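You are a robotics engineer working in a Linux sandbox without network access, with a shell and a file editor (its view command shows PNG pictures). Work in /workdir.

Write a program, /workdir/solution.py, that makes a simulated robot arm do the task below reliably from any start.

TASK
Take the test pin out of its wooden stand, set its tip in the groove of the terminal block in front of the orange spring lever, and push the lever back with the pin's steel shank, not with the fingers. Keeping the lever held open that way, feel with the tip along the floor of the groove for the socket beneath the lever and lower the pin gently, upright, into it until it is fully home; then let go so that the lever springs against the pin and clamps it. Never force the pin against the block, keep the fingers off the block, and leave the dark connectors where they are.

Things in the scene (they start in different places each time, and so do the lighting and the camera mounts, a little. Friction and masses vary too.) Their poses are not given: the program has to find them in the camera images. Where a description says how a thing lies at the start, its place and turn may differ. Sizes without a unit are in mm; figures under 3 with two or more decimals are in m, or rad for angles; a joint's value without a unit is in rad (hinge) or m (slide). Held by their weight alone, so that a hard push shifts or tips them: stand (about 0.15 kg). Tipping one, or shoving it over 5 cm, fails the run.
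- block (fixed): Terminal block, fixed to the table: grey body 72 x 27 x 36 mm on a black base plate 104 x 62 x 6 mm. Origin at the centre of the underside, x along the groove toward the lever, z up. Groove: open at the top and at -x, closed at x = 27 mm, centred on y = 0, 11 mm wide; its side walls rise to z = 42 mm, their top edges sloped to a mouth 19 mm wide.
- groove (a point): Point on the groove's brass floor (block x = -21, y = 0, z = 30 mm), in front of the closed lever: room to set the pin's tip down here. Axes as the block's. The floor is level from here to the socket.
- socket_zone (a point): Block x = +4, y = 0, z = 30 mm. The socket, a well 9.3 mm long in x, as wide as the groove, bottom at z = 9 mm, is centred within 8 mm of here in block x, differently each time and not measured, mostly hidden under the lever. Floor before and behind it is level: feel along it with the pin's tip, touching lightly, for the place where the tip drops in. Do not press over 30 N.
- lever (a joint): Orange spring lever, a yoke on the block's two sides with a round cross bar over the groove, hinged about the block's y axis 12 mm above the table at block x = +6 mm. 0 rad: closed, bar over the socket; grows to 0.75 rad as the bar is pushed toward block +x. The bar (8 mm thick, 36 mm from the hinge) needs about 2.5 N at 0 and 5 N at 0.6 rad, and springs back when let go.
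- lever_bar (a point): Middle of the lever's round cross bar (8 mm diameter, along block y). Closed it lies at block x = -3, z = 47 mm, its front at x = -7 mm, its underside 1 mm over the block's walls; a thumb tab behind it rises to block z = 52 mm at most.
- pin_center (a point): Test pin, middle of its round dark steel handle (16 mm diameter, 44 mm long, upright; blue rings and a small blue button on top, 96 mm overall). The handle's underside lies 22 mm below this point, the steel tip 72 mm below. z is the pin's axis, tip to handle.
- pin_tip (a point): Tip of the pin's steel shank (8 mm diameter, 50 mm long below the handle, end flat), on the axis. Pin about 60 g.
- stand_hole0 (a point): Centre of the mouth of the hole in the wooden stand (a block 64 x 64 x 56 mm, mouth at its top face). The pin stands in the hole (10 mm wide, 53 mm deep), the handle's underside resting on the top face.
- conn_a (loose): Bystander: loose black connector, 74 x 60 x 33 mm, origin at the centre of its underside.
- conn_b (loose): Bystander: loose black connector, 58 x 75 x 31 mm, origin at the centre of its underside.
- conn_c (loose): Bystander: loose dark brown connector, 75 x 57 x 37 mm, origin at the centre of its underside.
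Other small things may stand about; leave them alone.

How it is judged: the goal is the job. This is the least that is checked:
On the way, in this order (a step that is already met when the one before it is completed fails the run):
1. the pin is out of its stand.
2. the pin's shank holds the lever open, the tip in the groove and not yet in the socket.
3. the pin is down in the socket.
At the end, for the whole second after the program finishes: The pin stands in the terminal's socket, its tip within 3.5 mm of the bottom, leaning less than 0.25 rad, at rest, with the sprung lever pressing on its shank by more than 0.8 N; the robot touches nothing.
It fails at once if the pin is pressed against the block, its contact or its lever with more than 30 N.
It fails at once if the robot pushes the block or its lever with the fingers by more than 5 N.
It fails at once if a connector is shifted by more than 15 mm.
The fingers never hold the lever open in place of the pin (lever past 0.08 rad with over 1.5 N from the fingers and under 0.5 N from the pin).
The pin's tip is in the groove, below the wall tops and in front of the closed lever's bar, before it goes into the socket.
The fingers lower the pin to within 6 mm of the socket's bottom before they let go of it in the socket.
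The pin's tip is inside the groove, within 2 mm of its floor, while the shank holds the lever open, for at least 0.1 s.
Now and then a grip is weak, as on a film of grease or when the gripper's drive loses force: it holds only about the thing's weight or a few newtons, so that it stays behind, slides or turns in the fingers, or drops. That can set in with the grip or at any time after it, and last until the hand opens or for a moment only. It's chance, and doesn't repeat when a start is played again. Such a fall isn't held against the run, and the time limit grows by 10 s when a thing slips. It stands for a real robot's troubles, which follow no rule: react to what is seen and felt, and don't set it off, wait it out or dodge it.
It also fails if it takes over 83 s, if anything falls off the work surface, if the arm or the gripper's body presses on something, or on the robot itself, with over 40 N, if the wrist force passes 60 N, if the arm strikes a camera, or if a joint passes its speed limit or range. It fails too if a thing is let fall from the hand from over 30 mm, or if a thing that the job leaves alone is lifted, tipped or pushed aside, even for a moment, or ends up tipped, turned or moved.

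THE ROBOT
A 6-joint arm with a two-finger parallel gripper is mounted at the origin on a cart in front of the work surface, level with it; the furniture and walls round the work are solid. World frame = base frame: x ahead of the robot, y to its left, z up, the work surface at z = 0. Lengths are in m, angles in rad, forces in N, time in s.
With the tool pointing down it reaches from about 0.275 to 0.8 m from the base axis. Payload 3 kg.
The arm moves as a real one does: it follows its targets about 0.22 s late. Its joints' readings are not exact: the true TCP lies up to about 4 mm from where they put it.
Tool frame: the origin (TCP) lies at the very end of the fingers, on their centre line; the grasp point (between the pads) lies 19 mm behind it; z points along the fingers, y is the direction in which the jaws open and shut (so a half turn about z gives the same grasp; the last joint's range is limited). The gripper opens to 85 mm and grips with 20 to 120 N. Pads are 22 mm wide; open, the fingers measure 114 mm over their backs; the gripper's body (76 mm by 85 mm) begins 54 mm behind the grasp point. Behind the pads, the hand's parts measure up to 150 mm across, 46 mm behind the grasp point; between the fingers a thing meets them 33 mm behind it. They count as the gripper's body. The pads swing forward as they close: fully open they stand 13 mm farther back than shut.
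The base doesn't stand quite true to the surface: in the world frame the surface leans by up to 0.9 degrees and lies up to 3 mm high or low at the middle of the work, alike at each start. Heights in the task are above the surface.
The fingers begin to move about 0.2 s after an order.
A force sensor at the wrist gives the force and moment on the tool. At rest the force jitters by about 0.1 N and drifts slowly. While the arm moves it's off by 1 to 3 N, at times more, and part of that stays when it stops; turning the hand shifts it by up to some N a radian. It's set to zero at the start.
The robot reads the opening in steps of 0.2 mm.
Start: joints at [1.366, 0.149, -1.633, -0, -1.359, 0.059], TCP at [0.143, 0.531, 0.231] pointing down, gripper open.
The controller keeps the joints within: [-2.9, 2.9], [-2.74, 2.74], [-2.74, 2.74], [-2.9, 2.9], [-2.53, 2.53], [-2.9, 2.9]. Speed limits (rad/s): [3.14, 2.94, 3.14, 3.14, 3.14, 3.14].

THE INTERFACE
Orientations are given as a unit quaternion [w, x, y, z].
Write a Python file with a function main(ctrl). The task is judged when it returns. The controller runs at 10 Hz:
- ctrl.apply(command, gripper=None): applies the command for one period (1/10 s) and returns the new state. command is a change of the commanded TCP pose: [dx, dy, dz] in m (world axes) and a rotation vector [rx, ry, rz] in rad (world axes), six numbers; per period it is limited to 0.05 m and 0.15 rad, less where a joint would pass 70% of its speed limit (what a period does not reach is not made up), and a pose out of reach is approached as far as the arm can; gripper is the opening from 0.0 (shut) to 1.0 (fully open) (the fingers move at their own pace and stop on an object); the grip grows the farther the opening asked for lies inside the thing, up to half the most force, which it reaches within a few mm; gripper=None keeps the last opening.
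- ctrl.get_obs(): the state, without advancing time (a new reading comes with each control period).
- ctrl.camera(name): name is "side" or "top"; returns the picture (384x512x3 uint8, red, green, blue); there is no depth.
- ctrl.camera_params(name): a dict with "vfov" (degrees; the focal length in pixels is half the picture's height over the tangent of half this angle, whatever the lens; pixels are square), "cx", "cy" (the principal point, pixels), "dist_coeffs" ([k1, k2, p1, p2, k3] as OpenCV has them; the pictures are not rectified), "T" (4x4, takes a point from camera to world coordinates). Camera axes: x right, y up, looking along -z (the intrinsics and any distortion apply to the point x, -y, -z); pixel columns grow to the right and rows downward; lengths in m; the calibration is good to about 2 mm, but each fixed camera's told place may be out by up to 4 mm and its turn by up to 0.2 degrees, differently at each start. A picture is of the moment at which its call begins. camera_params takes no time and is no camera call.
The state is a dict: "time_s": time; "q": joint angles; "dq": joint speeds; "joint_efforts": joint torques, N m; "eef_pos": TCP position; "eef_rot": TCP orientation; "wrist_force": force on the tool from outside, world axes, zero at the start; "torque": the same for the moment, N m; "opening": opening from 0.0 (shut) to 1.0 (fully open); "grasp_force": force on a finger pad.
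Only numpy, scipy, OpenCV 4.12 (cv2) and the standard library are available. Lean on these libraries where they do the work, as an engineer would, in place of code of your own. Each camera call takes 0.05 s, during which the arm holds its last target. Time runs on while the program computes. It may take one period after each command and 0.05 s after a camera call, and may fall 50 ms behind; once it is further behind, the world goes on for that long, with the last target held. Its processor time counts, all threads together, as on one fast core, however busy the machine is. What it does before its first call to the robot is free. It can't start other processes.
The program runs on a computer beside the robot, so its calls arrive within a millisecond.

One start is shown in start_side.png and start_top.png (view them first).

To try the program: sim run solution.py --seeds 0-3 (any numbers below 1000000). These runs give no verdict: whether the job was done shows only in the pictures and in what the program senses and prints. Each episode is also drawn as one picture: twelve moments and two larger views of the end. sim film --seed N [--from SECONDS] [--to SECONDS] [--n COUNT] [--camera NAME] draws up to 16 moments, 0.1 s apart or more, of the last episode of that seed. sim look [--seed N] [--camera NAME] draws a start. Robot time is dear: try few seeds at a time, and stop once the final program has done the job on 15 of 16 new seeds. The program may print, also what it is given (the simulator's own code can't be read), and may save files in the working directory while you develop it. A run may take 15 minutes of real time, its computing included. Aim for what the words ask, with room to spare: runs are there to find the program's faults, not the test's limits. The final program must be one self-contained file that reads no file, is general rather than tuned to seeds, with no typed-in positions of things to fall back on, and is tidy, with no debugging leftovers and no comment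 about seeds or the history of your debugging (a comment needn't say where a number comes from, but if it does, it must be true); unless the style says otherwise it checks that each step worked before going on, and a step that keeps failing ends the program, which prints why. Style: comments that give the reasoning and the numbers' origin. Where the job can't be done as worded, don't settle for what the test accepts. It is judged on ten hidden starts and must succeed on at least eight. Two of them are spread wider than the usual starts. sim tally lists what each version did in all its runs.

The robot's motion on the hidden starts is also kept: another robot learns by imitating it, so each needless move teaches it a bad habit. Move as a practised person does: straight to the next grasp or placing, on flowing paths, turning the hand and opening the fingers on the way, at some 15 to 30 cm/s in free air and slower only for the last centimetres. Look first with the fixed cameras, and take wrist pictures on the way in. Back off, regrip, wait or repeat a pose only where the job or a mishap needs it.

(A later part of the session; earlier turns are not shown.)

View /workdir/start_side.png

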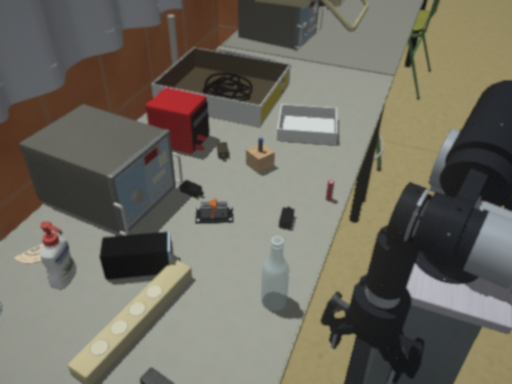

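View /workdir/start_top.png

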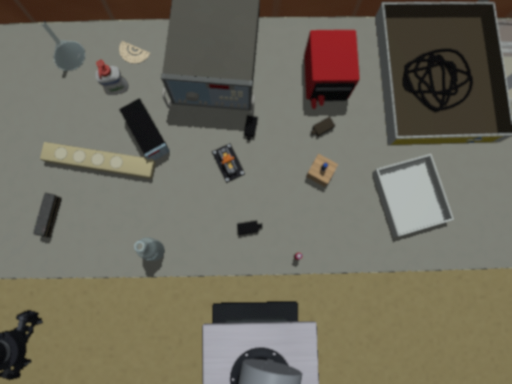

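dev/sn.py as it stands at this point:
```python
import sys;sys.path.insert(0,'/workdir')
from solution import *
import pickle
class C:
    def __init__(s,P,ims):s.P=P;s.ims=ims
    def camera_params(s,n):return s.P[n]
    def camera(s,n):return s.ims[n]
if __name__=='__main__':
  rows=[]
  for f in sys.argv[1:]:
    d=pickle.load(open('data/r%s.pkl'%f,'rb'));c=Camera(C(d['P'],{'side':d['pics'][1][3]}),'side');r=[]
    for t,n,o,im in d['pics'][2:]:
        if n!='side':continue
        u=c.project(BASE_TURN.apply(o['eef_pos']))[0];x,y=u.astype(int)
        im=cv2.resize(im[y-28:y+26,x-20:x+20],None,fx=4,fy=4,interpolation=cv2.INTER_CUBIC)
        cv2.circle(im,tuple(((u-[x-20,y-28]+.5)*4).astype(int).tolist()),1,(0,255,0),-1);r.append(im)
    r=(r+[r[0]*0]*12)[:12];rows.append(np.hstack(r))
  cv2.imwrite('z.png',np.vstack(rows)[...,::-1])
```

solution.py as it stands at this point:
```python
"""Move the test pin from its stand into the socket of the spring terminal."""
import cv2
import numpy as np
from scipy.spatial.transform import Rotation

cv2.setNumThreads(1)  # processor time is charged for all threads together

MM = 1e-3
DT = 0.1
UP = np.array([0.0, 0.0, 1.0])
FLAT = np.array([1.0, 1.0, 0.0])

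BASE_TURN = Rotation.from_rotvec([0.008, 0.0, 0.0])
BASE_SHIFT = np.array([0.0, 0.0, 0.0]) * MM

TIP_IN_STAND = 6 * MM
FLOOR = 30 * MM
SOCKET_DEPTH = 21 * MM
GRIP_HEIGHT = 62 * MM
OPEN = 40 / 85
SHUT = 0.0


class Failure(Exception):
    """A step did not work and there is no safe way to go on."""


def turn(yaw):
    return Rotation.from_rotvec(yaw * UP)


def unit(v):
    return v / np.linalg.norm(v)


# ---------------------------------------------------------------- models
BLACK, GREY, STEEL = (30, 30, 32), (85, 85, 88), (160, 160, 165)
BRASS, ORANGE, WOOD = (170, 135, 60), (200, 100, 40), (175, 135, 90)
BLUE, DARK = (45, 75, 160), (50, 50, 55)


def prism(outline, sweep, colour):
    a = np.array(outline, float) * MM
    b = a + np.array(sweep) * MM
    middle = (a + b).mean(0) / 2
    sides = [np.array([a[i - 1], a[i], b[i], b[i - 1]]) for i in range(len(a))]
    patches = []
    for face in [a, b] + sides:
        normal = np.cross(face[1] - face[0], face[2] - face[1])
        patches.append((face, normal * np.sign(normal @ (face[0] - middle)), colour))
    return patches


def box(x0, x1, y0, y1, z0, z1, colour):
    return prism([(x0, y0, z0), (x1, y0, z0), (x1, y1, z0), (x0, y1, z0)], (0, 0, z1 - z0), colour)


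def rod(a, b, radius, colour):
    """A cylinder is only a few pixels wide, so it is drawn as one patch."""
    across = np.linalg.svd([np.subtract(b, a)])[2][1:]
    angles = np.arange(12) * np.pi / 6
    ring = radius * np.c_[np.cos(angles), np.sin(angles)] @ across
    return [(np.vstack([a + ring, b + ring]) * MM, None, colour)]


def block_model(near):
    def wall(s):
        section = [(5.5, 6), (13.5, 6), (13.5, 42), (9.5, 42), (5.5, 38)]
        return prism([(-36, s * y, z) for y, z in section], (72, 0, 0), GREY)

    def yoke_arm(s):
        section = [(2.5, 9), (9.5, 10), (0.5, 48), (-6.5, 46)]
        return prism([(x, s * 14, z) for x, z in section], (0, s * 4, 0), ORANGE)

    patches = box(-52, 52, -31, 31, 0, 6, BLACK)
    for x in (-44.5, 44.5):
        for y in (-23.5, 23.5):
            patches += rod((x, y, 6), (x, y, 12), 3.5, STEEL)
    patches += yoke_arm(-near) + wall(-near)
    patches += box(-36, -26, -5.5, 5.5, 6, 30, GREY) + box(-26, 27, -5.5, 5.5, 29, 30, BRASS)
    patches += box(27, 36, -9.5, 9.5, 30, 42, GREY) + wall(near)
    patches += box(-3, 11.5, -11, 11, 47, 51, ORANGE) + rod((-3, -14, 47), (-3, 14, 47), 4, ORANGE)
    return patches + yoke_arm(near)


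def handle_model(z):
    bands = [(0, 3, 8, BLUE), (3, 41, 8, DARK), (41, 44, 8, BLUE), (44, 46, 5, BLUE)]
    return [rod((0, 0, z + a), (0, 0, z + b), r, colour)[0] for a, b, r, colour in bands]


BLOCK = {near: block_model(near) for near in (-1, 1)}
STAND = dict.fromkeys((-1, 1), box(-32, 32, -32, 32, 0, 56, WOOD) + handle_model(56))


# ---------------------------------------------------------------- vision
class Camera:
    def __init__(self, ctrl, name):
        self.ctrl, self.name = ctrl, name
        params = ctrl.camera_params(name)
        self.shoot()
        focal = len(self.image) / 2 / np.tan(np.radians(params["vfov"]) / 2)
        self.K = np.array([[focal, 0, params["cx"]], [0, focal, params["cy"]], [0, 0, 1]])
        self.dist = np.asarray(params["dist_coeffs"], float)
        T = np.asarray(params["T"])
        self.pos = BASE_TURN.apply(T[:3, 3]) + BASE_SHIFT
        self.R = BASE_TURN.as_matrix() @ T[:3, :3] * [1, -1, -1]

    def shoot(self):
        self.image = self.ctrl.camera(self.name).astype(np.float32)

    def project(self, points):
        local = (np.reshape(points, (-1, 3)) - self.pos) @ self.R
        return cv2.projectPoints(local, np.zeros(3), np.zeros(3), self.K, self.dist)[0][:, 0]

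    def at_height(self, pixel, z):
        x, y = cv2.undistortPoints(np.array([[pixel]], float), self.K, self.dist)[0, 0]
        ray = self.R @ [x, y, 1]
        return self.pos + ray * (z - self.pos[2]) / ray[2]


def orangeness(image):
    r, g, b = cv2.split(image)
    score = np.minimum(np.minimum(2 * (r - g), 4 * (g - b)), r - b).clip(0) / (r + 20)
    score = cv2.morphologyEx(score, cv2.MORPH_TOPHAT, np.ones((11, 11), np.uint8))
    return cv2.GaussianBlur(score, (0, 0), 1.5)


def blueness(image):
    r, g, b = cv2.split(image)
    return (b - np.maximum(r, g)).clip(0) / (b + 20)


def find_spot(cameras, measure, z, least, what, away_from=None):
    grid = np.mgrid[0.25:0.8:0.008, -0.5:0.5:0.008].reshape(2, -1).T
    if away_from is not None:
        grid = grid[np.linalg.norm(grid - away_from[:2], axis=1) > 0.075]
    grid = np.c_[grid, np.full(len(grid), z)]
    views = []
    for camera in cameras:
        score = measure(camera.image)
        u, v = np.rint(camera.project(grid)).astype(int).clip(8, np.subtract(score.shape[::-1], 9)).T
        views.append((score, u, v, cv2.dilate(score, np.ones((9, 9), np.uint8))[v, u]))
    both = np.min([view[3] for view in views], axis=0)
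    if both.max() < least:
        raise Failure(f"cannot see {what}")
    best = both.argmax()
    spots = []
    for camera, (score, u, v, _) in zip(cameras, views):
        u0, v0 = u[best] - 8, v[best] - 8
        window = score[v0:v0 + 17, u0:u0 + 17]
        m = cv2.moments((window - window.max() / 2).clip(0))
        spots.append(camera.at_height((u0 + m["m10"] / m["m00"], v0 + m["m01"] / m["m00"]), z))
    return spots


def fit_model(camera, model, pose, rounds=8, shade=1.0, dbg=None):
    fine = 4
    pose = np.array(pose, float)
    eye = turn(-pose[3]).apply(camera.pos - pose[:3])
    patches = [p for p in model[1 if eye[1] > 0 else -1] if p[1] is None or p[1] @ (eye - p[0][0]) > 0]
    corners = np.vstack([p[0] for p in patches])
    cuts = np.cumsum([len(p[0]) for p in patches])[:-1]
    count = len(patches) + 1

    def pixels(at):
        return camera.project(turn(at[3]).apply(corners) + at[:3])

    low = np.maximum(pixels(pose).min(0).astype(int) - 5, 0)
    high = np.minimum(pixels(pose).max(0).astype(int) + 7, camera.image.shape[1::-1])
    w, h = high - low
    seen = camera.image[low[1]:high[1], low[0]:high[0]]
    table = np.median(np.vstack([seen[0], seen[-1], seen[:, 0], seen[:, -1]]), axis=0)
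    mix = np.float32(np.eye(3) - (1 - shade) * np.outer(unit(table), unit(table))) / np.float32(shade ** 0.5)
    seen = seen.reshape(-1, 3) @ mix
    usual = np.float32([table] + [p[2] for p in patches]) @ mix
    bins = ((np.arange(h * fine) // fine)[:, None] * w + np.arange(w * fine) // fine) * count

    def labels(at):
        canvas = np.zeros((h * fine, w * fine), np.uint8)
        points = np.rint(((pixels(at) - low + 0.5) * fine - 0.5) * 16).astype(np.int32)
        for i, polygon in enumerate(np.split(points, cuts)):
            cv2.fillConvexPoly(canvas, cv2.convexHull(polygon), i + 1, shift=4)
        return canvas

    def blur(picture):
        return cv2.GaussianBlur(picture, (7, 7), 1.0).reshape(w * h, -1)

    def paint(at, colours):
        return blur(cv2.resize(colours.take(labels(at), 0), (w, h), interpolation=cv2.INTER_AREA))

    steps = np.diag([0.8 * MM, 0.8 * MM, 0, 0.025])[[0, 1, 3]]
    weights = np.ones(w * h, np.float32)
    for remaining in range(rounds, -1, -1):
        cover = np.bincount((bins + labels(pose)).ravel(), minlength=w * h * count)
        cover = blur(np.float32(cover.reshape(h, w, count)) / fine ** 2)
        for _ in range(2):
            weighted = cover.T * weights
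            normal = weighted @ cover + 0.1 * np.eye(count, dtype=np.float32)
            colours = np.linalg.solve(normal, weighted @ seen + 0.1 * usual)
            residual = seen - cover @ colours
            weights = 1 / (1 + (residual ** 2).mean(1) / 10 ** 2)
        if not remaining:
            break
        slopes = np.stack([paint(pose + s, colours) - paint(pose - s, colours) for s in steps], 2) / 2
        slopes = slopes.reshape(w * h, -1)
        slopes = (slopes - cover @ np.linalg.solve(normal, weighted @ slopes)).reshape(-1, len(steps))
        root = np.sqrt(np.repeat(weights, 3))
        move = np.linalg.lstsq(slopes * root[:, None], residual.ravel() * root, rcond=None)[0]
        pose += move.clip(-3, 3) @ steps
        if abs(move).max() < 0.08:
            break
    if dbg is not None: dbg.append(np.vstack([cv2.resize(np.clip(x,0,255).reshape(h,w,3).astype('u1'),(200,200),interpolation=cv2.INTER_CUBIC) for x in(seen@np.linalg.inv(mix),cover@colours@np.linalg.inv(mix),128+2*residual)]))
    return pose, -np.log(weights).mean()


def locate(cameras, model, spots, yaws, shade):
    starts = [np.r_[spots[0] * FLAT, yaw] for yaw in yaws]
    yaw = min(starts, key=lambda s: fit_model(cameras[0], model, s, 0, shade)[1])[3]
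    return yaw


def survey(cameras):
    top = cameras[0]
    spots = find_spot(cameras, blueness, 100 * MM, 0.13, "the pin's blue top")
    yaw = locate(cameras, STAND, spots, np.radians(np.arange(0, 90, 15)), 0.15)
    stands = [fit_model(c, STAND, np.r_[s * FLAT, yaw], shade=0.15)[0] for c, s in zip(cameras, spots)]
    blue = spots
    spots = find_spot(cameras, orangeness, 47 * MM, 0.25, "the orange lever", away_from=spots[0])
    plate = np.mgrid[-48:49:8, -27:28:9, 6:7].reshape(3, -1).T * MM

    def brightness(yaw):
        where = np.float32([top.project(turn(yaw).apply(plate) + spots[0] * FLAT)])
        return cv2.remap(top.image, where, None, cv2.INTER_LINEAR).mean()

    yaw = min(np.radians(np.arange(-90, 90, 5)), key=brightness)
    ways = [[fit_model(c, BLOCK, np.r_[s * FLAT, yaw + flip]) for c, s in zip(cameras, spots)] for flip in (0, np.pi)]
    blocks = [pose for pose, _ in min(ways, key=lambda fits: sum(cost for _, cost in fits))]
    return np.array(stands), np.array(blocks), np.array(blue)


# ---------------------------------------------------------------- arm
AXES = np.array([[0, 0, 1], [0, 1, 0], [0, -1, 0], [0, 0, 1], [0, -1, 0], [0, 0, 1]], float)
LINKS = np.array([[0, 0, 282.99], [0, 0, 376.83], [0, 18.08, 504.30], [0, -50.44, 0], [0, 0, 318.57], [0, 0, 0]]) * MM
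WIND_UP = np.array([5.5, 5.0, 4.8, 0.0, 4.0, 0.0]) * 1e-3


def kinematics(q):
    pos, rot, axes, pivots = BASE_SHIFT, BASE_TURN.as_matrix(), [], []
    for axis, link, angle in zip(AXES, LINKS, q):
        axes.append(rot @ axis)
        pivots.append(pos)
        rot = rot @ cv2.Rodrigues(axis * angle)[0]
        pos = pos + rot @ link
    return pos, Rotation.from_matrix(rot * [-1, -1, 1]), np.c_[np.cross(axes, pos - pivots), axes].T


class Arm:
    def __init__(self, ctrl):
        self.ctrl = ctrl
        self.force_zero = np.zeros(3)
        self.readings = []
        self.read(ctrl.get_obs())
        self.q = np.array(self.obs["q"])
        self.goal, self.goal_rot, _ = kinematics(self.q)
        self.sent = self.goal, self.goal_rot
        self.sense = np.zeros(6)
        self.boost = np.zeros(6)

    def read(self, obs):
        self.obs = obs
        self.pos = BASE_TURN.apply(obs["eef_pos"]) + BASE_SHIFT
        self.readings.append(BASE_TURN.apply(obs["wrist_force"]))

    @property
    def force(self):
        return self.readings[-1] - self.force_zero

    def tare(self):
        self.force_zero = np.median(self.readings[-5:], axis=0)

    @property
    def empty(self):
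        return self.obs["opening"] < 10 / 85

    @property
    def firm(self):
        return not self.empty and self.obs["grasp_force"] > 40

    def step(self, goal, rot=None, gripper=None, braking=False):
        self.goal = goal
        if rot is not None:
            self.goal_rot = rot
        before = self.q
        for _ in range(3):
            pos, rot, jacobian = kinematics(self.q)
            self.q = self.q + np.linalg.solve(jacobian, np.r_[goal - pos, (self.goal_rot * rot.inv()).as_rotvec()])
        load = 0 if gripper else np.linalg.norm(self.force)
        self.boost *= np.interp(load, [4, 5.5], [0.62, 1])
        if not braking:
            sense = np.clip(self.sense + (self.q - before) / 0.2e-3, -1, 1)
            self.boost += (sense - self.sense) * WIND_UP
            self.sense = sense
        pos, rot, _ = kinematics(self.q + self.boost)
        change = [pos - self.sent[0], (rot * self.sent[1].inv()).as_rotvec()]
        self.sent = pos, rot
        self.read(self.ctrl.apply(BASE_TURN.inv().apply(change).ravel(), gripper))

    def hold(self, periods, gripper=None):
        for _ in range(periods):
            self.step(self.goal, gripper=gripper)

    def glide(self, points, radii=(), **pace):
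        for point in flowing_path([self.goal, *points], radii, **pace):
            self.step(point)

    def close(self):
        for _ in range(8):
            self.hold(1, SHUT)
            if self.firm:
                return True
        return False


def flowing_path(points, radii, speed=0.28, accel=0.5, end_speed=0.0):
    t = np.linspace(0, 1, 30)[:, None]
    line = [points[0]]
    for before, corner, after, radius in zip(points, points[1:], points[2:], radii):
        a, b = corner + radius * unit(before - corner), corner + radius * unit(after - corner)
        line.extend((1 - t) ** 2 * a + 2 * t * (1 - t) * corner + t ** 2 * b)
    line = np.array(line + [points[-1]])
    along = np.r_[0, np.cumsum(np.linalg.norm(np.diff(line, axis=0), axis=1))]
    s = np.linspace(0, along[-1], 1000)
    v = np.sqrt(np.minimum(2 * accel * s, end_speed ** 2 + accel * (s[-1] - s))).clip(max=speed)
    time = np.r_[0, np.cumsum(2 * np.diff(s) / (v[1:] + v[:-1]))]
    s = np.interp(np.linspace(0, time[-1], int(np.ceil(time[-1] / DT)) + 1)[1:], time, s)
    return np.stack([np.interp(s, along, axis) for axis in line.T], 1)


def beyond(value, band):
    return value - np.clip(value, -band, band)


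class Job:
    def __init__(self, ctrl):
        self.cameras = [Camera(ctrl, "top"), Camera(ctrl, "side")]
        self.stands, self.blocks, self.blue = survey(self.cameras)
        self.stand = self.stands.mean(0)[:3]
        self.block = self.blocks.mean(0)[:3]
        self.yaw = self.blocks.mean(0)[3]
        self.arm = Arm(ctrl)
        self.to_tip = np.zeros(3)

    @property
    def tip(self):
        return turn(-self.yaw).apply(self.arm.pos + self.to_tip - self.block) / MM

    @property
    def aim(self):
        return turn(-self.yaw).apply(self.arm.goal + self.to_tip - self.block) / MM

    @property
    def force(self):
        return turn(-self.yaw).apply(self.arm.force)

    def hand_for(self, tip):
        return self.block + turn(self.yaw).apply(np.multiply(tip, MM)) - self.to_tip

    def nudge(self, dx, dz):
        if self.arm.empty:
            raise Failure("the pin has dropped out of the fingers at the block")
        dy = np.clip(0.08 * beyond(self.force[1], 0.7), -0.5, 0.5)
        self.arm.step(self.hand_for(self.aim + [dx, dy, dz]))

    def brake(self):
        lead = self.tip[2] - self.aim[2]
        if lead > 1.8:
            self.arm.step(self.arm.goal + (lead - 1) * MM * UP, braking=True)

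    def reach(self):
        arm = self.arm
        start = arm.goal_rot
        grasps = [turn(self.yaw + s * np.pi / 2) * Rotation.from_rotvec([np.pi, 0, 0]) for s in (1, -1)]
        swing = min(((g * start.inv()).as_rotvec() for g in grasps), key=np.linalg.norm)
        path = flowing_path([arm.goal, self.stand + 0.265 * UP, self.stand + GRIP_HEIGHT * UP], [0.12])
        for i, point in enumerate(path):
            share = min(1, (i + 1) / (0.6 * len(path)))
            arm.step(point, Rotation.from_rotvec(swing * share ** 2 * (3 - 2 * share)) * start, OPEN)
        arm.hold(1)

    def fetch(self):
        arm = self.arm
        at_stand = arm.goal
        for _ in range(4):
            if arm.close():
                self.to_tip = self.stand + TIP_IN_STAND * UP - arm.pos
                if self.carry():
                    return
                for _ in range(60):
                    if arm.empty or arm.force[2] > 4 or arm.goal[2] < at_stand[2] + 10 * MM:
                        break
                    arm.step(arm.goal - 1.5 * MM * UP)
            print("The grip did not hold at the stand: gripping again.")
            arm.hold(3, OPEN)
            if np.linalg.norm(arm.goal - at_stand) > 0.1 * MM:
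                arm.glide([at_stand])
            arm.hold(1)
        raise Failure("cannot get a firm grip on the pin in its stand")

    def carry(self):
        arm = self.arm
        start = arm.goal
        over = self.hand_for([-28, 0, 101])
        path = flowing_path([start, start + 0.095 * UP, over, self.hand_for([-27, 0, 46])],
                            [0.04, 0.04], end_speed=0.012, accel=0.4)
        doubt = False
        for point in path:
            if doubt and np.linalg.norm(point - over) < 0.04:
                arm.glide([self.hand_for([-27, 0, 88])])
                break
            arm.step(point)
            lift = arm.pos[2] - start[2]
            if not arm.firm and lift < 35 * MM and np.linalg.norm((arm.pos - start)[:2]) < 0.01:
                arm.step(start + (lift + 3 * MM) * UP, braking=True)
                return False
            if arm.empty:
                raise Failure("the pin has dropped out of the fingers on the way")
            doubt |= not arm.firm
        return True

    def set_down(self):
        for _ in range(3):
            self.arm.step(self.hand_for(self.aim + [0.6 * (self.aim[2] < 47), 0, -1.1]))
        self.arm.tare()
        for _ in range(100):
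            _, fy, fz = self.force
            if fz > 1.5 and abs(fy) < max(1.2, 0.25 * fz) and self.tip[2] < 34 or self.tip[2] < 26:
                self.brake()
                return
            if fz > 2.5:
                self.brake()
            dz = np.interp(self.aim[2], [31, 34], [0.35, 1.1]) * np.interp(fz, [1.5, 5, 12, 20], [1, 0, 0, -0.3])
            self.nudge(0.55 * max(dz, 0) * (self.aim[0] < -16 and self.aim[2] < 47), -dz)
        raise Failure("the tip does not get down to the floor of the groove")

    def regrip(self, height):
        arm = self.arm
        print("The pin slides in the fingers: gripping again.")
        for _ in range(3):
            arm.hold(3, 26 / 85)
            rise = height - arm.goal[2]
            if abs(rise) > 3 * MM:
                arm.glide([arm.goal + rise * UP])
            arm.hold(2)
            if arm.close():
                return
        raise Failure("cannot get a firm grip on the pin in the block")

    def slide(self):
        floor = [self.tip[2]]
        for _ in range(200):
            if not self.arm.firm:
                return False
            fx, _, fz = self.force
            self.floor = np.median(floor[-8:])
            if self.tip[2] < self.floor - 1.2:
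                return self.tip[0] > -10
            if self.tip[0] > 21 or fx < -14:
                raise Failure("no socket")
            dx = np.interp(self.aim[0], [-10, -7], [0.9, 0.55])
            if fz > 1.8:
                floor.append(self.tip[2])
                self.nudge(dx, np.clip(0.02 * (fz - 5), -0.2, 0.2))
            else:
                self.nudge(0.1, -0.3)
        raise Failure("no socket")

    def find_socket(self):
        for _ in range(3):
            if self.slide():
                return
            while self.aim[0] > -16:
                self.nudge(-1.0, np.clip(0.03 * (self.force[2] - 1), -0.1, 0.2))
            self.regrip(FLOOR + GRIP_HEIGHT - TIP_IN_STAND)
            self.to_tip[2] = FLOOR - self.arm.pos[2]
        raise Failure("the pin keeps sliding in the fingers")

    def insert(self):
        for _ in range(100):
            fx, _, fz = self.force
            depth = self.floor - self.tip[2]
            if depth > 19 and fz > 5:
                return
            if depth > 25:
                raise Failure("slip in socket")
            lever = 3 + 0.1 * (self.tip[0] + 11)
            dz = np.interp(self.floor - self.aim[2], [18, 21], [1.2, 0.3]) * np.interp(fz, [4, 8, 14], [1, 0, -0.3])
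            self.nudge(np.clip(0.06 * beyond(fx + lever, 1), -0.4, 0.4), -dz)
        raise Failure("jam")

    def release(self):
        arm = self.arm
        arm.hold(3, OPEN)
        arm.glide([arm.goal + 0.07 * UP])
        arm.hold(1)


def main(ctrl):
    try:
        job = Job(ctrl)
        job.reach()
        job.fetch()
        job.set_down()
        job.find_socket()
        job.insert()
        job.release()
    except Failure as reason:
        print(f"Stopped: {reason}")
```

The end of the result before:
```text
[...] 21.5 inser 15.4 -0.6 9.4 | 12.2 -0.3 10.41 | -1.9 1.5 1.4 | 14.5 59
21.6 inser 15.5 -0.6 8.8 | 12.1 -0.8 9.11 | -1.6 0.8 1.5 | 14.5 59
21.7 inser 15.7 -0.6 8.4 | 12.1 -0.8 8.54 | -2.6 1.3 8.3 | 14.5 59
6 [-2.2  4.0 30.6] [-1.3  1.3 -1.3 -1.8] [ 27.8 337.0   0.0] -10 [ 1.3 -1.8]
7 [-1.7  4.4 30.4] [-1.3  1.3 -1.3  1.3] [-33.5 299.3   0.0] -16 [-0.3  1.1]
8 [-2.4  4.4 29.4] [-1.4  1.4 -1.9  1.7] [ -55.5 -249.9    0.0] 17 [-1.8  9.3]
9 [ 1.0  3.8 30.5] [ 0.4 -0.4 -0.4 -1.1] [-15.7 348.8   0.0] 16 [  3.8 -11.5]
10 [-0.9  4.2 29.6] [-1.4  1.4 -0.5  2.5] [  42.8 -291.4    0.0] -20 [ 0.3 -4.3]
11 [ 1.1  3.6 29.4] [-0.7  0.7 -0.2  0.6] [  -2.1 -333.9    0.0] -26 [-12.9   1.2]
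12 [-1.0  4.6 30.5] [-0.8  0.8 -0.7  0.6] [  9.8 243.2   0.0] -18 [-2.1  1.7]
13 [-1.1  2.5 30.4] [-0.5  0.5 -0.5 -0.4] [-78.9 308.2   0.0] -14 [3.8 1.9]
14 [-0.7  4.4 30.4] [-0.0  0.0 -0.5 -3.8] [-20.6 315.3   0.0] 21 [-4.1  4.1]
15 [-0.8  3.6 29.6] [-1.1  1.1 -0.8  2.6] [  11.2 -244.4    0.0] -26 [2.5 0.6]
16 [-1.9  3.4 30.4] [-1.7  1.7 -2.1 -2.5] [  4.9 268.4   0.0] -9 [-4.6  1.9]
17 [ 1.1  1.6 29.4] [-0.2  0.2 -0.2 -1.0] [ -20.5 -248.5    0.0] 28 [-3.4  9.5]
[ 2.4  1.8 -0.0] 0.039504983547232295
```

```bash
cd /workdir/dev; python3 - <<'E'
import pickle,numpy as np
np.set_printoptions(precision=1,suppress=True,linewidth=200,floatmode='fixed')
for s,a,b in((11,15.7,18.4),(17,14,16.2)):
  L=pickle.load(open('data/r%d.pkl'%s,'rb'))['L']
  for i,(t,o,aim,p,f,m) in enumerate(L):
    if a<o['time_s']<b: print('%.1f'%o['time_s'],t[:3],aim,p,f,(o['q']-L[i-1][1]['q'])[:5]*1e3,o['joint_efforts'][:5])
E
cat > t3.py <<'E'
from sn import *
rows=[]
for f in range(6,18):
    d=pickle.load(open('data/r%s.pkl'%f,'rb'));c=Camera(C(d['P'],{'side':d['pics'][1][3]}),'side');r=[]
    for t,n,o,im in [p for p in d['pics'] if p[0]=='reach'][-5:-1]:
        u=c.project(BASE_TURN.apply(o['eef_pos']))[0];x,y=u.astype(int)
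        im=cv2.resize(im[y-30:y+14,x-26:x+26],None,fx=4.5,fy=4.5,interpolation=cv2.INTER_CUBIC);r.append(im)
    rows.append(np.hstack(r))
cv2.imwrite('z.png',np.hstack([np.vstack(rows[:6]),np.vstack(rows[6:])])[...,::-1])
E
python3 t3.py
```

View /workdir/dev/z.png

```text
15.8 pro [-21.0   1.1  35.4] [-19.0   2.1  36.9] [ 0.4 -0.4 -0.0] [ 0.2 -2.1 -0.0  0.0 -0.4] [ 11.8 -38.0  17.3  -0.7  -2.2]
15.9 set [-20.4   1.1  34.3] [-18.8   2.1  37.3] [ 0.4 -0.2 -0.1] [ 0.0 -1.0  0.0  0.0 -0.1] [  7.2 -30.2  13.7  -0.8  -1.6]
16.0 set [-19.8   1.1  33.2] [-18.8   2.1  37.3] [ 0.2 -0.3 -0.2] [ 0.0  0.0 -0.0 -0.0 -0.0] [-5.1  1.1 10.7 -0.7  1.2]
16.1 set [-19.2   1.1  32.1] [-18.6   2.1  36.9] [ 0.3 -0.1  0.3] [-0.0  0.9  0.0  0.0  1.1] [-12.8  10.9   8.4  -0.7   2.8]
16.2 set [-18.9   1.1  31.5] [-17.9   2.1  35.2] [ 0.1  0.2 -0.1] [-0.4  4.1 -0.0 -0.0  4.9] [-12.5   5.6   6.8  -0.7   2.1]
16.3 set [-18.6   1.1  31.0] [-17.9   1.5  33.5] [ 0.2 -0.2 -0.5] [-1.4  3.9 -0.0  0.0  2.0] [-11.5   3.7   5.4  -0.7   2.3]
16.4 set [-18.4   1.1  30.6] [-17.9   1.2  32.5] [0.3 0.4 0.2] [-0.8  2.4 -0.1 -0.0  1.5] [-11.6   4.2   5.5  -0.6   2.2]
16.5 set [-18.2   1.1  30.3] [-18.5   1.0  31.4] [-0.8  0.1 -0.1] [-0.3  1.4 -1.2  0.0  0.9] [-11.6   4.6   7.7  -0.7   2.2]
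16.6 set [-18.0   1.1  29.9] [-18.5   0.9  30.9] [-0.1  0.1 -0.1] [-0.1  0.9 -0.2 -0.0  0.8] [-11.6   5.0   7.7  -0.7   2.2]
16.7 set [-17.8   1.1  29.6] [-18.4   0.9  30.6] [-0.3  0.2 -0.1] [-0.0  0.9  0.0  0.0  0.8] [-11.4   5.1   8.4  -0.7   2.3]
16.8 set [-17.6   1.1  29.2] [-18.4   1.0  30.2] [-0.4  0.1 -0.1] [ 0.0  1.0 -0.0  0.0  0.8] [-11.0   5.1   9.4  -0.6   2.2]
16.9 set [-17.4   1.1  28.9] [-18.3   1.0  29.7] [-0.3  0.3  0.1] [-0.0  1.0 -0.0  0.0  0.8] [-10.7   5.1  10.6  -0.6   2.3]
17.0 set [-17.3   1.1  28.5] [-18.2   1.0  29.4] [-0.8  0.2  4.7] [ 0.0  0.9  0.1 -0.0  0.7] [-10.3   5.5  12.0  -0.6   2.3]
17.1 sli [-16.4   1.1  28.5] [-18.2   1.0  29.2] [-1.5  0.1 14.0] [ 0.0  0.5  0.1 -0.1  0.2] [-10.5  10.6  13.8  -0.6   2.7]
17.2 sli [-15.5   1.1  28.7] [-18.2   1.0  29.1] [-1.3 -0.1 26.3] [ 0.0  0.6  0.2 -0.0  0.1] [-11.2  15.0  17.5  -0.6   2.4]
17.3 sli [-14.6   1.1  28.9] [-18.0   1.0  29.0] [-4.2 -0.3 29.0] [-0.0  1.0  0.9  0.0 -0.2] [-12.0  16.9  18.4  -0.6   0.7]
17.4 sli [-13.7   1.1  29.1] [-17.6   1.1  29.0] [-7.9 -0.4 32.7] [-0.0  1.8  1.7 -0.0 -0.6] [-12.9  16.6  19.2  -0.6  -0.0]
17.5 sli [-12.8   1.1  29.3] [-17.5   1.1  29.0] [-7.6 -0.7 31.1] [-0.0  2.2  2.1 -0.0 -2.1] [-13.8  15.8  19.7  -0.6   0.2]
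17.6 sli [-11.9   1.1  29.5] [-17.2   1.2  29.0] [-8.5 -0.4 31.2] [ 0.0  2.1  2.1  0.0 -1.8] [-14.7  15.4  20.4  -0.6   0.7]
17.7 sli [-11.0   1.1  29.7] [-16.6   1.1  29.0] [-6.8 -0.2 27.5] [-0.4  2.2  2.3  0.0 -0.8] [-12.4  14.7  20.6  -0.6   0.6]
17.8 sli [-10.1   1.1  29.9] [-15.7   0.9  29.0] [-7.0  0.8 26.8] [-0.8  2.2  2.3  0.0  0.1] [-12.4  13.7  21.5  -0.6   0.3]
17.9 sli [-9.2  1.1 30.1] [-14.8   0.9  29.1] [-5.3  0.4 24.3] [-0.5  2.3  2.3  0.0  0.0] [-12.3  13.2  21.7  -0.6   0.1]
18.0 sli [-8.4  1.1 30.3] [-13.9   0.8  29.1] [-4.9  0.4 22.0] [-0.4  2.2  2.3 -0.0  0.1] [-12.3  12.4  22.5  -0.5  -0.3]
18.1 sli [-7.6  1.1 30.5] [-13.1   0.8  29.1] [-5.5  0.2 20.9] [-0.4  2.1  2.2 -0.0 -0.0] [-12.2  11.6  23.0  -0.6  -0.5]
18.2 sli [-7.0  1.1 30.7] [-12.7   0.8  29.1] [-6.8  0.6 21.2] [-0.3  1.9  1.9  0.0 -1.1] [-12.3  11.2  23.7  -0.6   0.0]
18.3 sli [-6.5  1.1 30.9] [-12.5   0.7  29.1] [-8.2  1.0 21.1] [-0.2  1.7  1.7  0.0 -1.3] [-12.6  10.8  24.7  -0.6   0.4]
18.4 sli [-5.9  1.1 31.1] [-12.2   0.7  29.2] [-8.0  0.9 19.4] [-0.2  1.5  1.5 -0.0 -0.7] [-12.6  10.4  25.3  -0.6   0.4]
14.0 set [-16.0  -0.4  28.6] [-16.2   0.3  29.5] [-0.7  0.2  3.0] [-0.0  0.8  0.1 -0.0  0.8] [11.7 -0.8 20.3 -3.9  2.1]
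14.1 sli [-15.1  -0.4  28.5] [-16.1   0.3  29.4] [-1.3  0.4  7.3] [ 0.0  0.2 -0.0 -0.0  0.3] [12.5  2.6 18.0 -4.0  2.5]
14.2 sli [-14.2  -0.4  28.6] [-16.1   0.2  29.4] [-2.1  1.3  8.8] [ 0.0  0.4  0.3  0.0 -0.0] [15.9  4.3 27.6 -4.0  1.9]
14.3 sli [-13.3  -0.4  28.6] [-14.9  -0.1  29.6] [-0.2  0.8 -0.6] [1.4 1.5 2.2 0.1 0.1] [12.2 -0.7 30.1 -4.0  0.2]
14.4 sli [-13.2  -0.4  28.3] [-13.4  -0.6  30.0] [ 0.0  1.0 -0.3] [1.7 1.7 2.7 0.0 0.0] [11.8 -2.1 28.7 -4.1 -1.0]
14.5 sli [-13.1  -0.3  28.0] [-12.7  -0.6  29.9] [ 0.1  0.6 -0.6] [ 1.1  1.0  1.0 -0.0 -0.0] [11.8 -1.7 27.4 -4.1  0.4]
14.6 sli [-13.0  -0.3  27.7] [-12.6  -0.4  29.6] [ 0.1  0.8 -0.5] [ 0.4  0.5 -0.0  0.0 -0.0] [11.9 -1.5 22.4 -4.2  1.9]
14.7 sli [-12.9  -0.3  27.4] [-12.6  -0.4  29.5] [-1.2  1.0  4.9] [ 0.1  0.3  0.1 -0.0  0.1] [12.3  0.6 17.8 -4.3  2.9]
14.8 sli [-12.0  -0.3  27.4] [-12.4  -0.6  29.4] [-1.8  2.0  9.1] [ 0.0  0.2  0.0 -0.0  1.1] [13.3  2.6 17.7 -4.3  2.9]
14.9 sli [-11.1  -0.2  27.5] [-12.4  -0.6  29.3] [-2.1  2.2 15.3] [-0.0  0.3  0.1  0.0  0.0] [15.1  5.4 25.9 -4.3  1.9]
15.0 sli [-10.2  -0.1  27.7] [-11.7  -0.8  29.5] [-2.1  1.3  8.4] [ 1.4  0.8  1.1 -1.2  0.1] [12.8  2.8 27.0 -3.4  0.2]
15.1 sli [-9.3 -0.0 27.8] [-10.7  -0.9  29.5] [-1.1  0.9  5.4] [1.5 1.4 1.6 0.0 0.1] [12.8  0.9 27.5 -3.5 -0.9]
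15.2 sli [-8.5 -0.0 27.8] [-9.7 -1.0 29.5] [-0.8  0.9  3.2] [ 1.5  1.2  1.5 -0.0  0.0] [12.7  0.6 28.4 -3.2 -2.1]
15.3 sli [-7.7  0.0 27.8] [-8.9 -0.7 29.6] [-0.5  0.5  1.1] [ 1.5  1.3  1.6  0.0 -1.4] [12.4 -0.7 28.5 -3.0 -2.3]
15.4 sli [-7.6  0.0 27.5] [-8.3 -0.4 29.5] [-0.9  0.4  4.0] [ 1.3  1.2  1.2 -0.0 -1.2] [12.3 -0.4 27.5 -2.7 -1.6]
15.5 sli [-7.0  0.0 27.4] [-7.9 -0.3 29.5] [-2.6  0.5  8.6] [ 0.8  0.6  0.5 -0.1 -0.0] [13.0  2.0 26.1 -2.5  0.7]
15.6 sli [-6.5  0.0 27.5] [-7.6 -0.3 29.5] [-2.5  0.5  9.5] [ 0.6  0.4  0.5 -0.0  0.0] [13.3  3.0 25.8 -2.4  1.3]
15.7 sli [-5.9  0.0 27.6] [-7.2 -0.3 29.4] [-4.9  0.6 11.3] [ 0.6  0.7  0.7 -0.1 -0.1] [14.1  3.2 25.9 -2.4  0.2]
15.8 sli [-5.4  0.0 27.7] [-6.8 -0.3 29.4] [-6.1  0.9 12.3] [ 0.5  0.6  0.7  0.0 -0.1] [14.8  3.5 26.3 -2.5 -0.7]
15.9 sli [-4.8  0.0 27.9] [-6.3 -0.4 29.4] [-5.9  1.1 11.9] [ 0.7  0.7  0.8 -0.1  0.0] [14.6  3.1 26.5 -2.4 -1.4]
16.0 sli [-4.3  0.1 28.0] [-5.9 -0.2 29.5] [-5.6 -0.1  9.8] [ 0.8  0.7  0.9  0.0 -0.9] [14.8  2.4 26.6 -2.5 -1.3]
16.1 sli [-3.7  0.1 28.1] [-5.5 -0.1 29.5] [-5.4 -0.0  9.1] [ 0.8  0.7  0.8  0.0 -0.4] [14.6  2.0 26.9 -2.5 -1.3]
```

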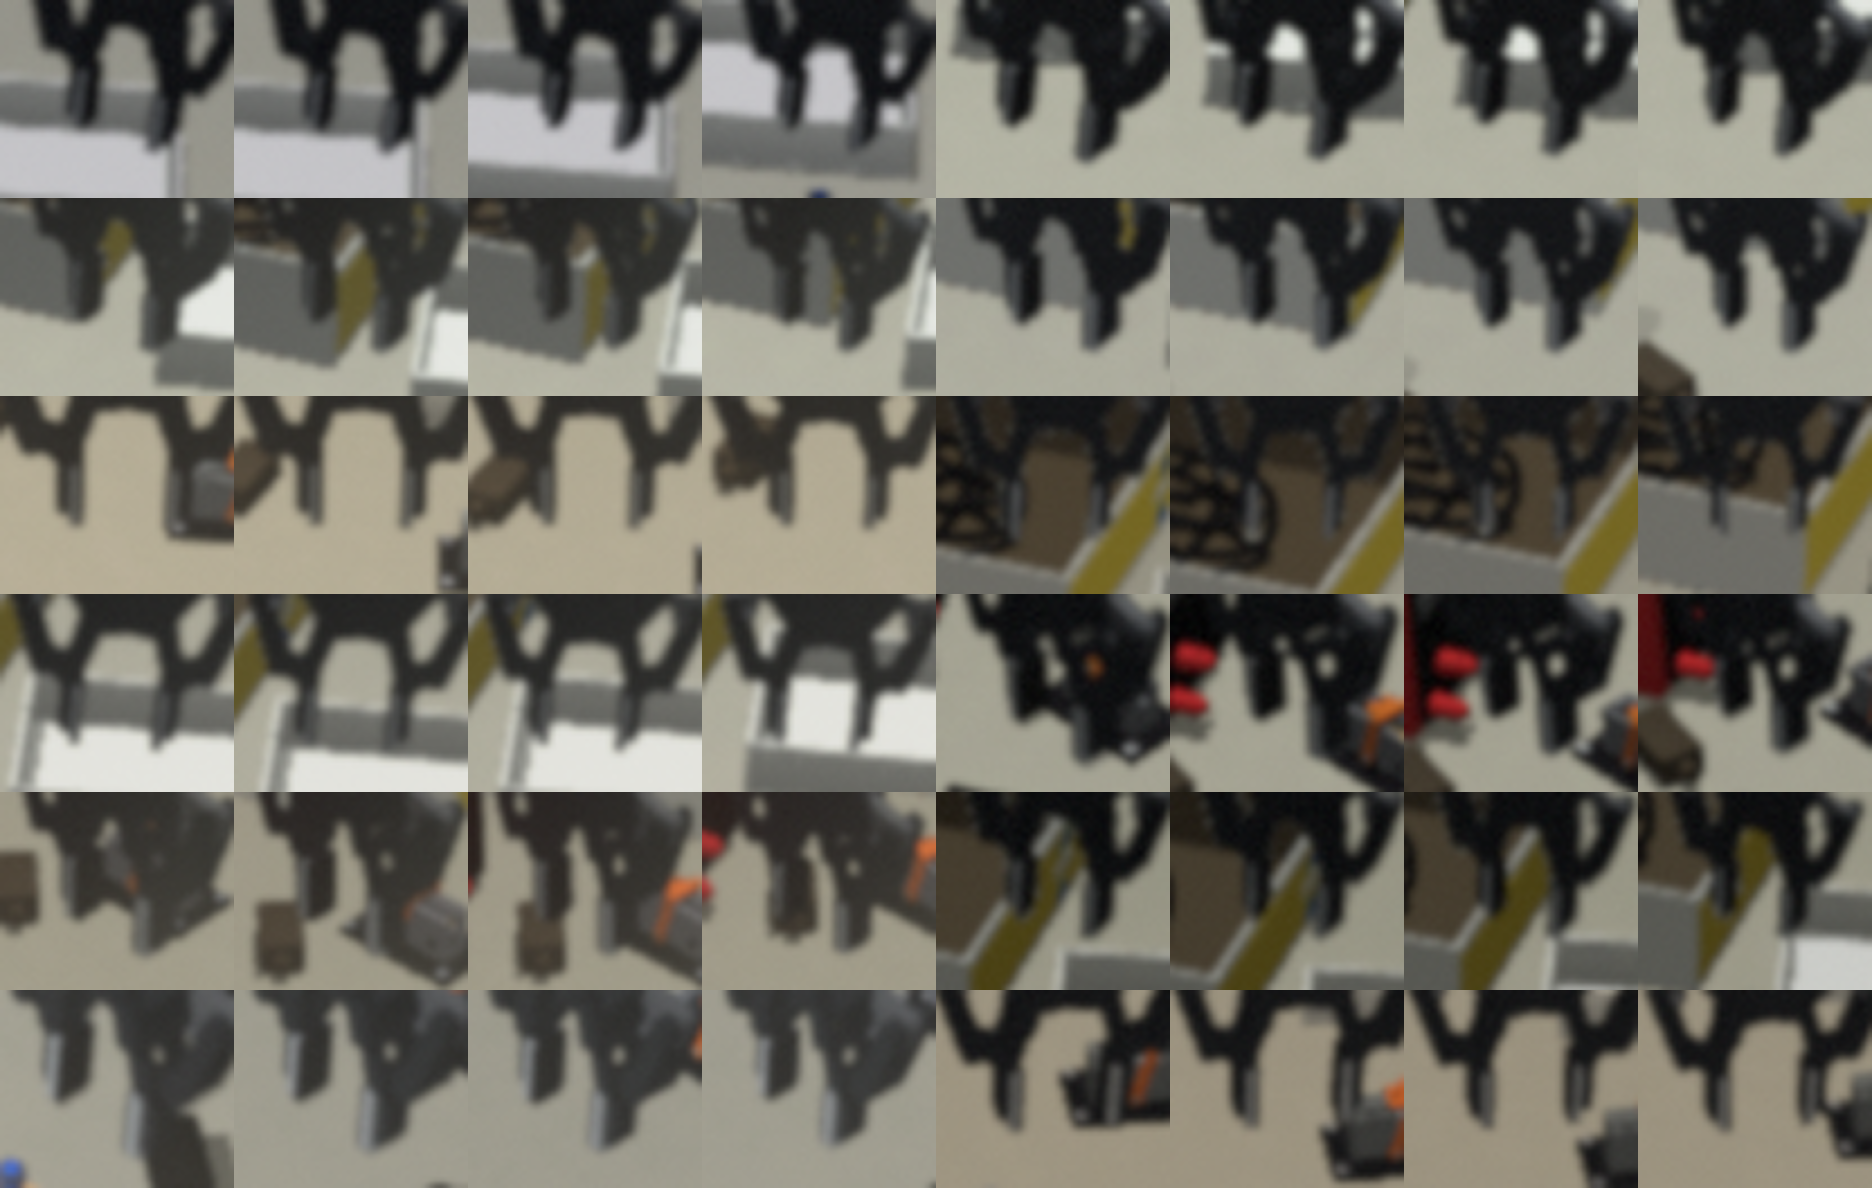

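```bash
cd /workdir; python3 - <<'E'
s=open('solution.py').read()
s=s.replace('''BLOCK = {near''','''def finger_model(near):
    patches = []
    for s in (-near, near):
        pad, back = box(-11, 11, s * 20, s * 27, 0, 38, GREY), box(-7, 7, s * 27, s * 34, 4, 38, BLACK)
        patches += pad + back if s == near else back + pad
    return patches + box(-20, 20, -62, 62, 40, 110, None)


FINGERS = {near: finger_model(near) for near in (-1, 1)}
BLOCK = {near''')
s=s.replace('''    low = np.maximum(pixels(pose).min(0).astype(int) - 5, 0)
    high = np.minimum(pixels(pose).max(0).astype(int) + 7, camera.image.shape[1::-1])
''','''    outline = pixels(pose)[[p[2] is not None for p in patches for _ in p[0]]]
    low = np.maximum(outline.min(0).astype(int) - 5, 0)
    high = np.minimum(outline.max(0).astype(int) + 7, camera.image.shape[1::-1])
''')
s=s.replace("[p[2] for p in patches]) @ mix","[p[2] or BLACK for p in patches]) @ mix\n    ignored = [False] + [p[2] is None for p in patches]")
s=s.replace('''            weights = 1 / (1 + (residual ** 2).mean(1) / 10 ** 2)
''','''            misfit = (residual ** 2).mean(1) / (10 + 30 / 2 ** (rounds - remaining)) ** 2
            weights = (cover[:, ignored].sum(1) < 0.3) / (1 + misfit)
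''').replace("-np.log(weights).mean()","np.abs(residual[weights > 0]).mean()")
s=s.replace("if abs(move).max() < 0.08:","if abs(move).max() < 0.08 and rounds - remaining > 2:")
open('solution.py','w').write(s)
E
cd dev; cat > t4.py <<'E'
from sn import *
np.set_printoptions(precision=1,suppress=True,linewidth=220,floatmode='fixed')
D=[]
for s in [2,3,4]+list(range(6,18)):
    d=pickle.load(open('data/r%d.pkl'%s,'rb'));j=d['job'];Rb=turn(j['yaw'])
    L=[l for l in d['L'] if l[0] in('set_down','probe','slide')]
    F=np.array([Rb.inv().apply(l[1]['wrist_force']) for l in L]);M=np.array([l[5] for l in L])
    c=np.linalg.lstsq(np.c_[M[:,0],F[:,2],np.ones(len(F))],F[:,1],rcond=None)[0]
    ax=Rb.inv().apply(Rotation.from_quat(L[-5][1]['eef_rot'],scalar_first=True).apply(UP))
    ry=(-c[1]/c[0]-ax[1]/c[0])*1e3
    S=[l for l in d['L'] if l[0]=='slide'];v=np.array([-l[4][0]-.25*l[4][2] for l in S]);xs=np.array([l[3][0] for l in S])
    k=np.argmax([((v[:i]<1.4).sum()+(v[i:]>1.4).sum()) for i in range(len(v))]);rx=xs[k]+11
    true=j['stand']+Rb.apply([rx,ry,0])*MM
    cams=[Camera(C(d['P'],{n:d['pics'][i][3]}),n) for i,n in enumerate(('top','side'))]
    st,bl,blue=survey(cams)
    cam=cams[1];bg=cam.image.mean(2);out=[]
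    for t,n,o,im in [p for p in d['pics'] if p[0]=='reach' and p[2]['eef_pos'][2]>.14]:
        p=BASE_TURN.apply(o['eef_pos']);x,y=cam.project(p)[0].astype(int);w=bg[y-14:y+9,x-16:x+17]
        X=Rotation.from_quat(o['eef_rot'],scalar_first=True).apply([1,0,0]);cam.image=im.astype('f4');dd=[]
        f,cost=fit_model(cam,FINGERS,np.r_[p,np.arctan2(X[1],X[0])],dbg=dd)
        out.append((w.std()/w.mean(),np.r_[(st[1][:2]-(f[:2]-p[:2])-true[:2])*1e3,cost,100*w.std()/w.mean()],dd[0]))
    out.sort(key=lambda o:o[0]);D.append(out[0][2])
    print(s,'err mean',(j['stand']-true)[:2]*1e3,'top',(st[0,:2]-true[:2])*1e3,'side',(st[1,:2]-true[:2])*1e3,'HE',*[o[1] for o in out[:3]],
      'lat',np.array([Rb.inv().apply(bl[k,:3]-st[k,:3]-j['block']+j['stand'])[1]*1e3-j['truth'][0] for k in(0,1)]) if 'truth' in j else '')
D.append(D[0]);cv2.imwrite('z.png',np.vstack([np.hstack(D[:8]),np.hstack(D[8:])])[...,::-1])
E
python3 t4.py
```

View /workdir/dev/z.png

```text
2 err mean [3.1 0.7] top [ 2.9 -1.9] side [3.2 3.2] HE [ 0.3  2.0 17.6  0.4] [-2.9  3.2 16.8  0.5] lat 
3 err mean [ 1.9 -7.6] top [ 1.2 -5.0] side [  2.7 -10.2] HE [-3.5  5.5 18.4 23.9] [ 13.2 -29.4  28.9  32.6] lat 
4 err mean [-5.2 -2.9] top [-7.4 -3.3] side [-3.0 -2.5] HE [-5.3  3.1  4.0  0.5] [-5.3  2.9  2.4 21.3] lat 
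6 err mean [ 1.1 -1.7] top [ 1.7 -2.6] side [ 0.4 -0.8] HE [-2.3 10.2 26.3 20.6] [-2.1  4.1 16.9 21.1] [-1.7  9.0 22.4 22.9] lat [0.9 3.3]
7 err mean [ 1.1 -1.6] top [ 1.0 -1.1] side [ 1.2 -2.2] HE [-3.4  8.2  5.4  4.7] [-3.1  6.1  6.3 16.0] [-2.9  4.4 18.5 22.7] lat [0.4 2.9]
8 err mean [-0.5 -8.1] top [-1.5 -3.5] side [  0.4 -12.8] HE [-5.0  5.3  2.4  0.5] [-2.9  3.3  2.6  1.3] [-4.0  5.0  6.4  1.8] lat [0.9 2.6]
9 err mean [2.7 4.8] top [ 4.5 -0.9] side [ 0.8 10.6] HE [-1.5  3.6 33.2 23.1] [-1.1  9.3 42.3 24.5] [ 4.3  7.5 43.6 24.5] lat [-0.6 -1.2]
10 err mean [-3.7 -1.7] top [-3.5 -3.9] side [-3.8  0.2] HE [-7.7  2.3  2.7  1.9] [-7.1  2.2  3.1 14.3] [-4.5 -3.1  9.7 27.5] lat [-0.5  2.5]
11 err mean [ 0.3 -3.4] top [-6.2 -2.7] side [ 6.7 -4.0] HE [-1.0  9.4  3.3  0.5] [-0.8  5.8  4.7  0.5] [-1.5  7.2  2.9  0.5] lat [-1.9 -0.5]
12 err mean [ 0.6 -2.4] top [-0.5 -1.6] side [ 1.6 -3.3] HE [-2.3  6.1  4.7  0.4] [-2.5  4.6  3.1  1.1] [-2.9  5.0  3.0  6.9] lat [0.1 1.7]
13 err mean [ 0.4 -5.6] top [ 2.3 -4.7] side [-1.5 -6.6] HE [-3.9  4.2  2.9  0.5] [-4.3  4.2  5.5  2.2] [-3.4  3.2  6.1 16.3] lat [0.6 1.6]
14 err mean [ 1.3 -0.2] top [-0.7  1.9] side [ 3.5 -2.3] HE [-0.2  5.0  7.3 26.4] [-1.7 -1.3 16.8 28.1] [ 13.2 -20.7  21.2  39.9] lat [0.6 0.4]
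15 err mean [-4.0 -0.3] top [-2.7  0.0] side [-5.2 -1.0] HE [-2.9  2.2 11.7 20.4] [-8.1  4.2 18.3 20.5] [-5.7  3.5 22.5 21.8] lat [-0.3  2.2]
16 err mean [ 0.5 -7.5] top [-1.9 -6.5] side [ 2.7 -8.4] HE [-2.9 -2.4 30.4 31.8] [ 11.7 -27.0  26.5  37.6] [  4.3 -13.0  32.1  38.4] lat [0.2 3.5]
17 err mean [-3.2 -2.1] top [-4.9  2.6] side [-1.5 -7.0] HE [-5.0  9.0  3.8  1.5] [-4.1  7.0  9.1  1.9] [-4.0  8.5  8.3  5.1] lat [-1.3 -0.9]
```

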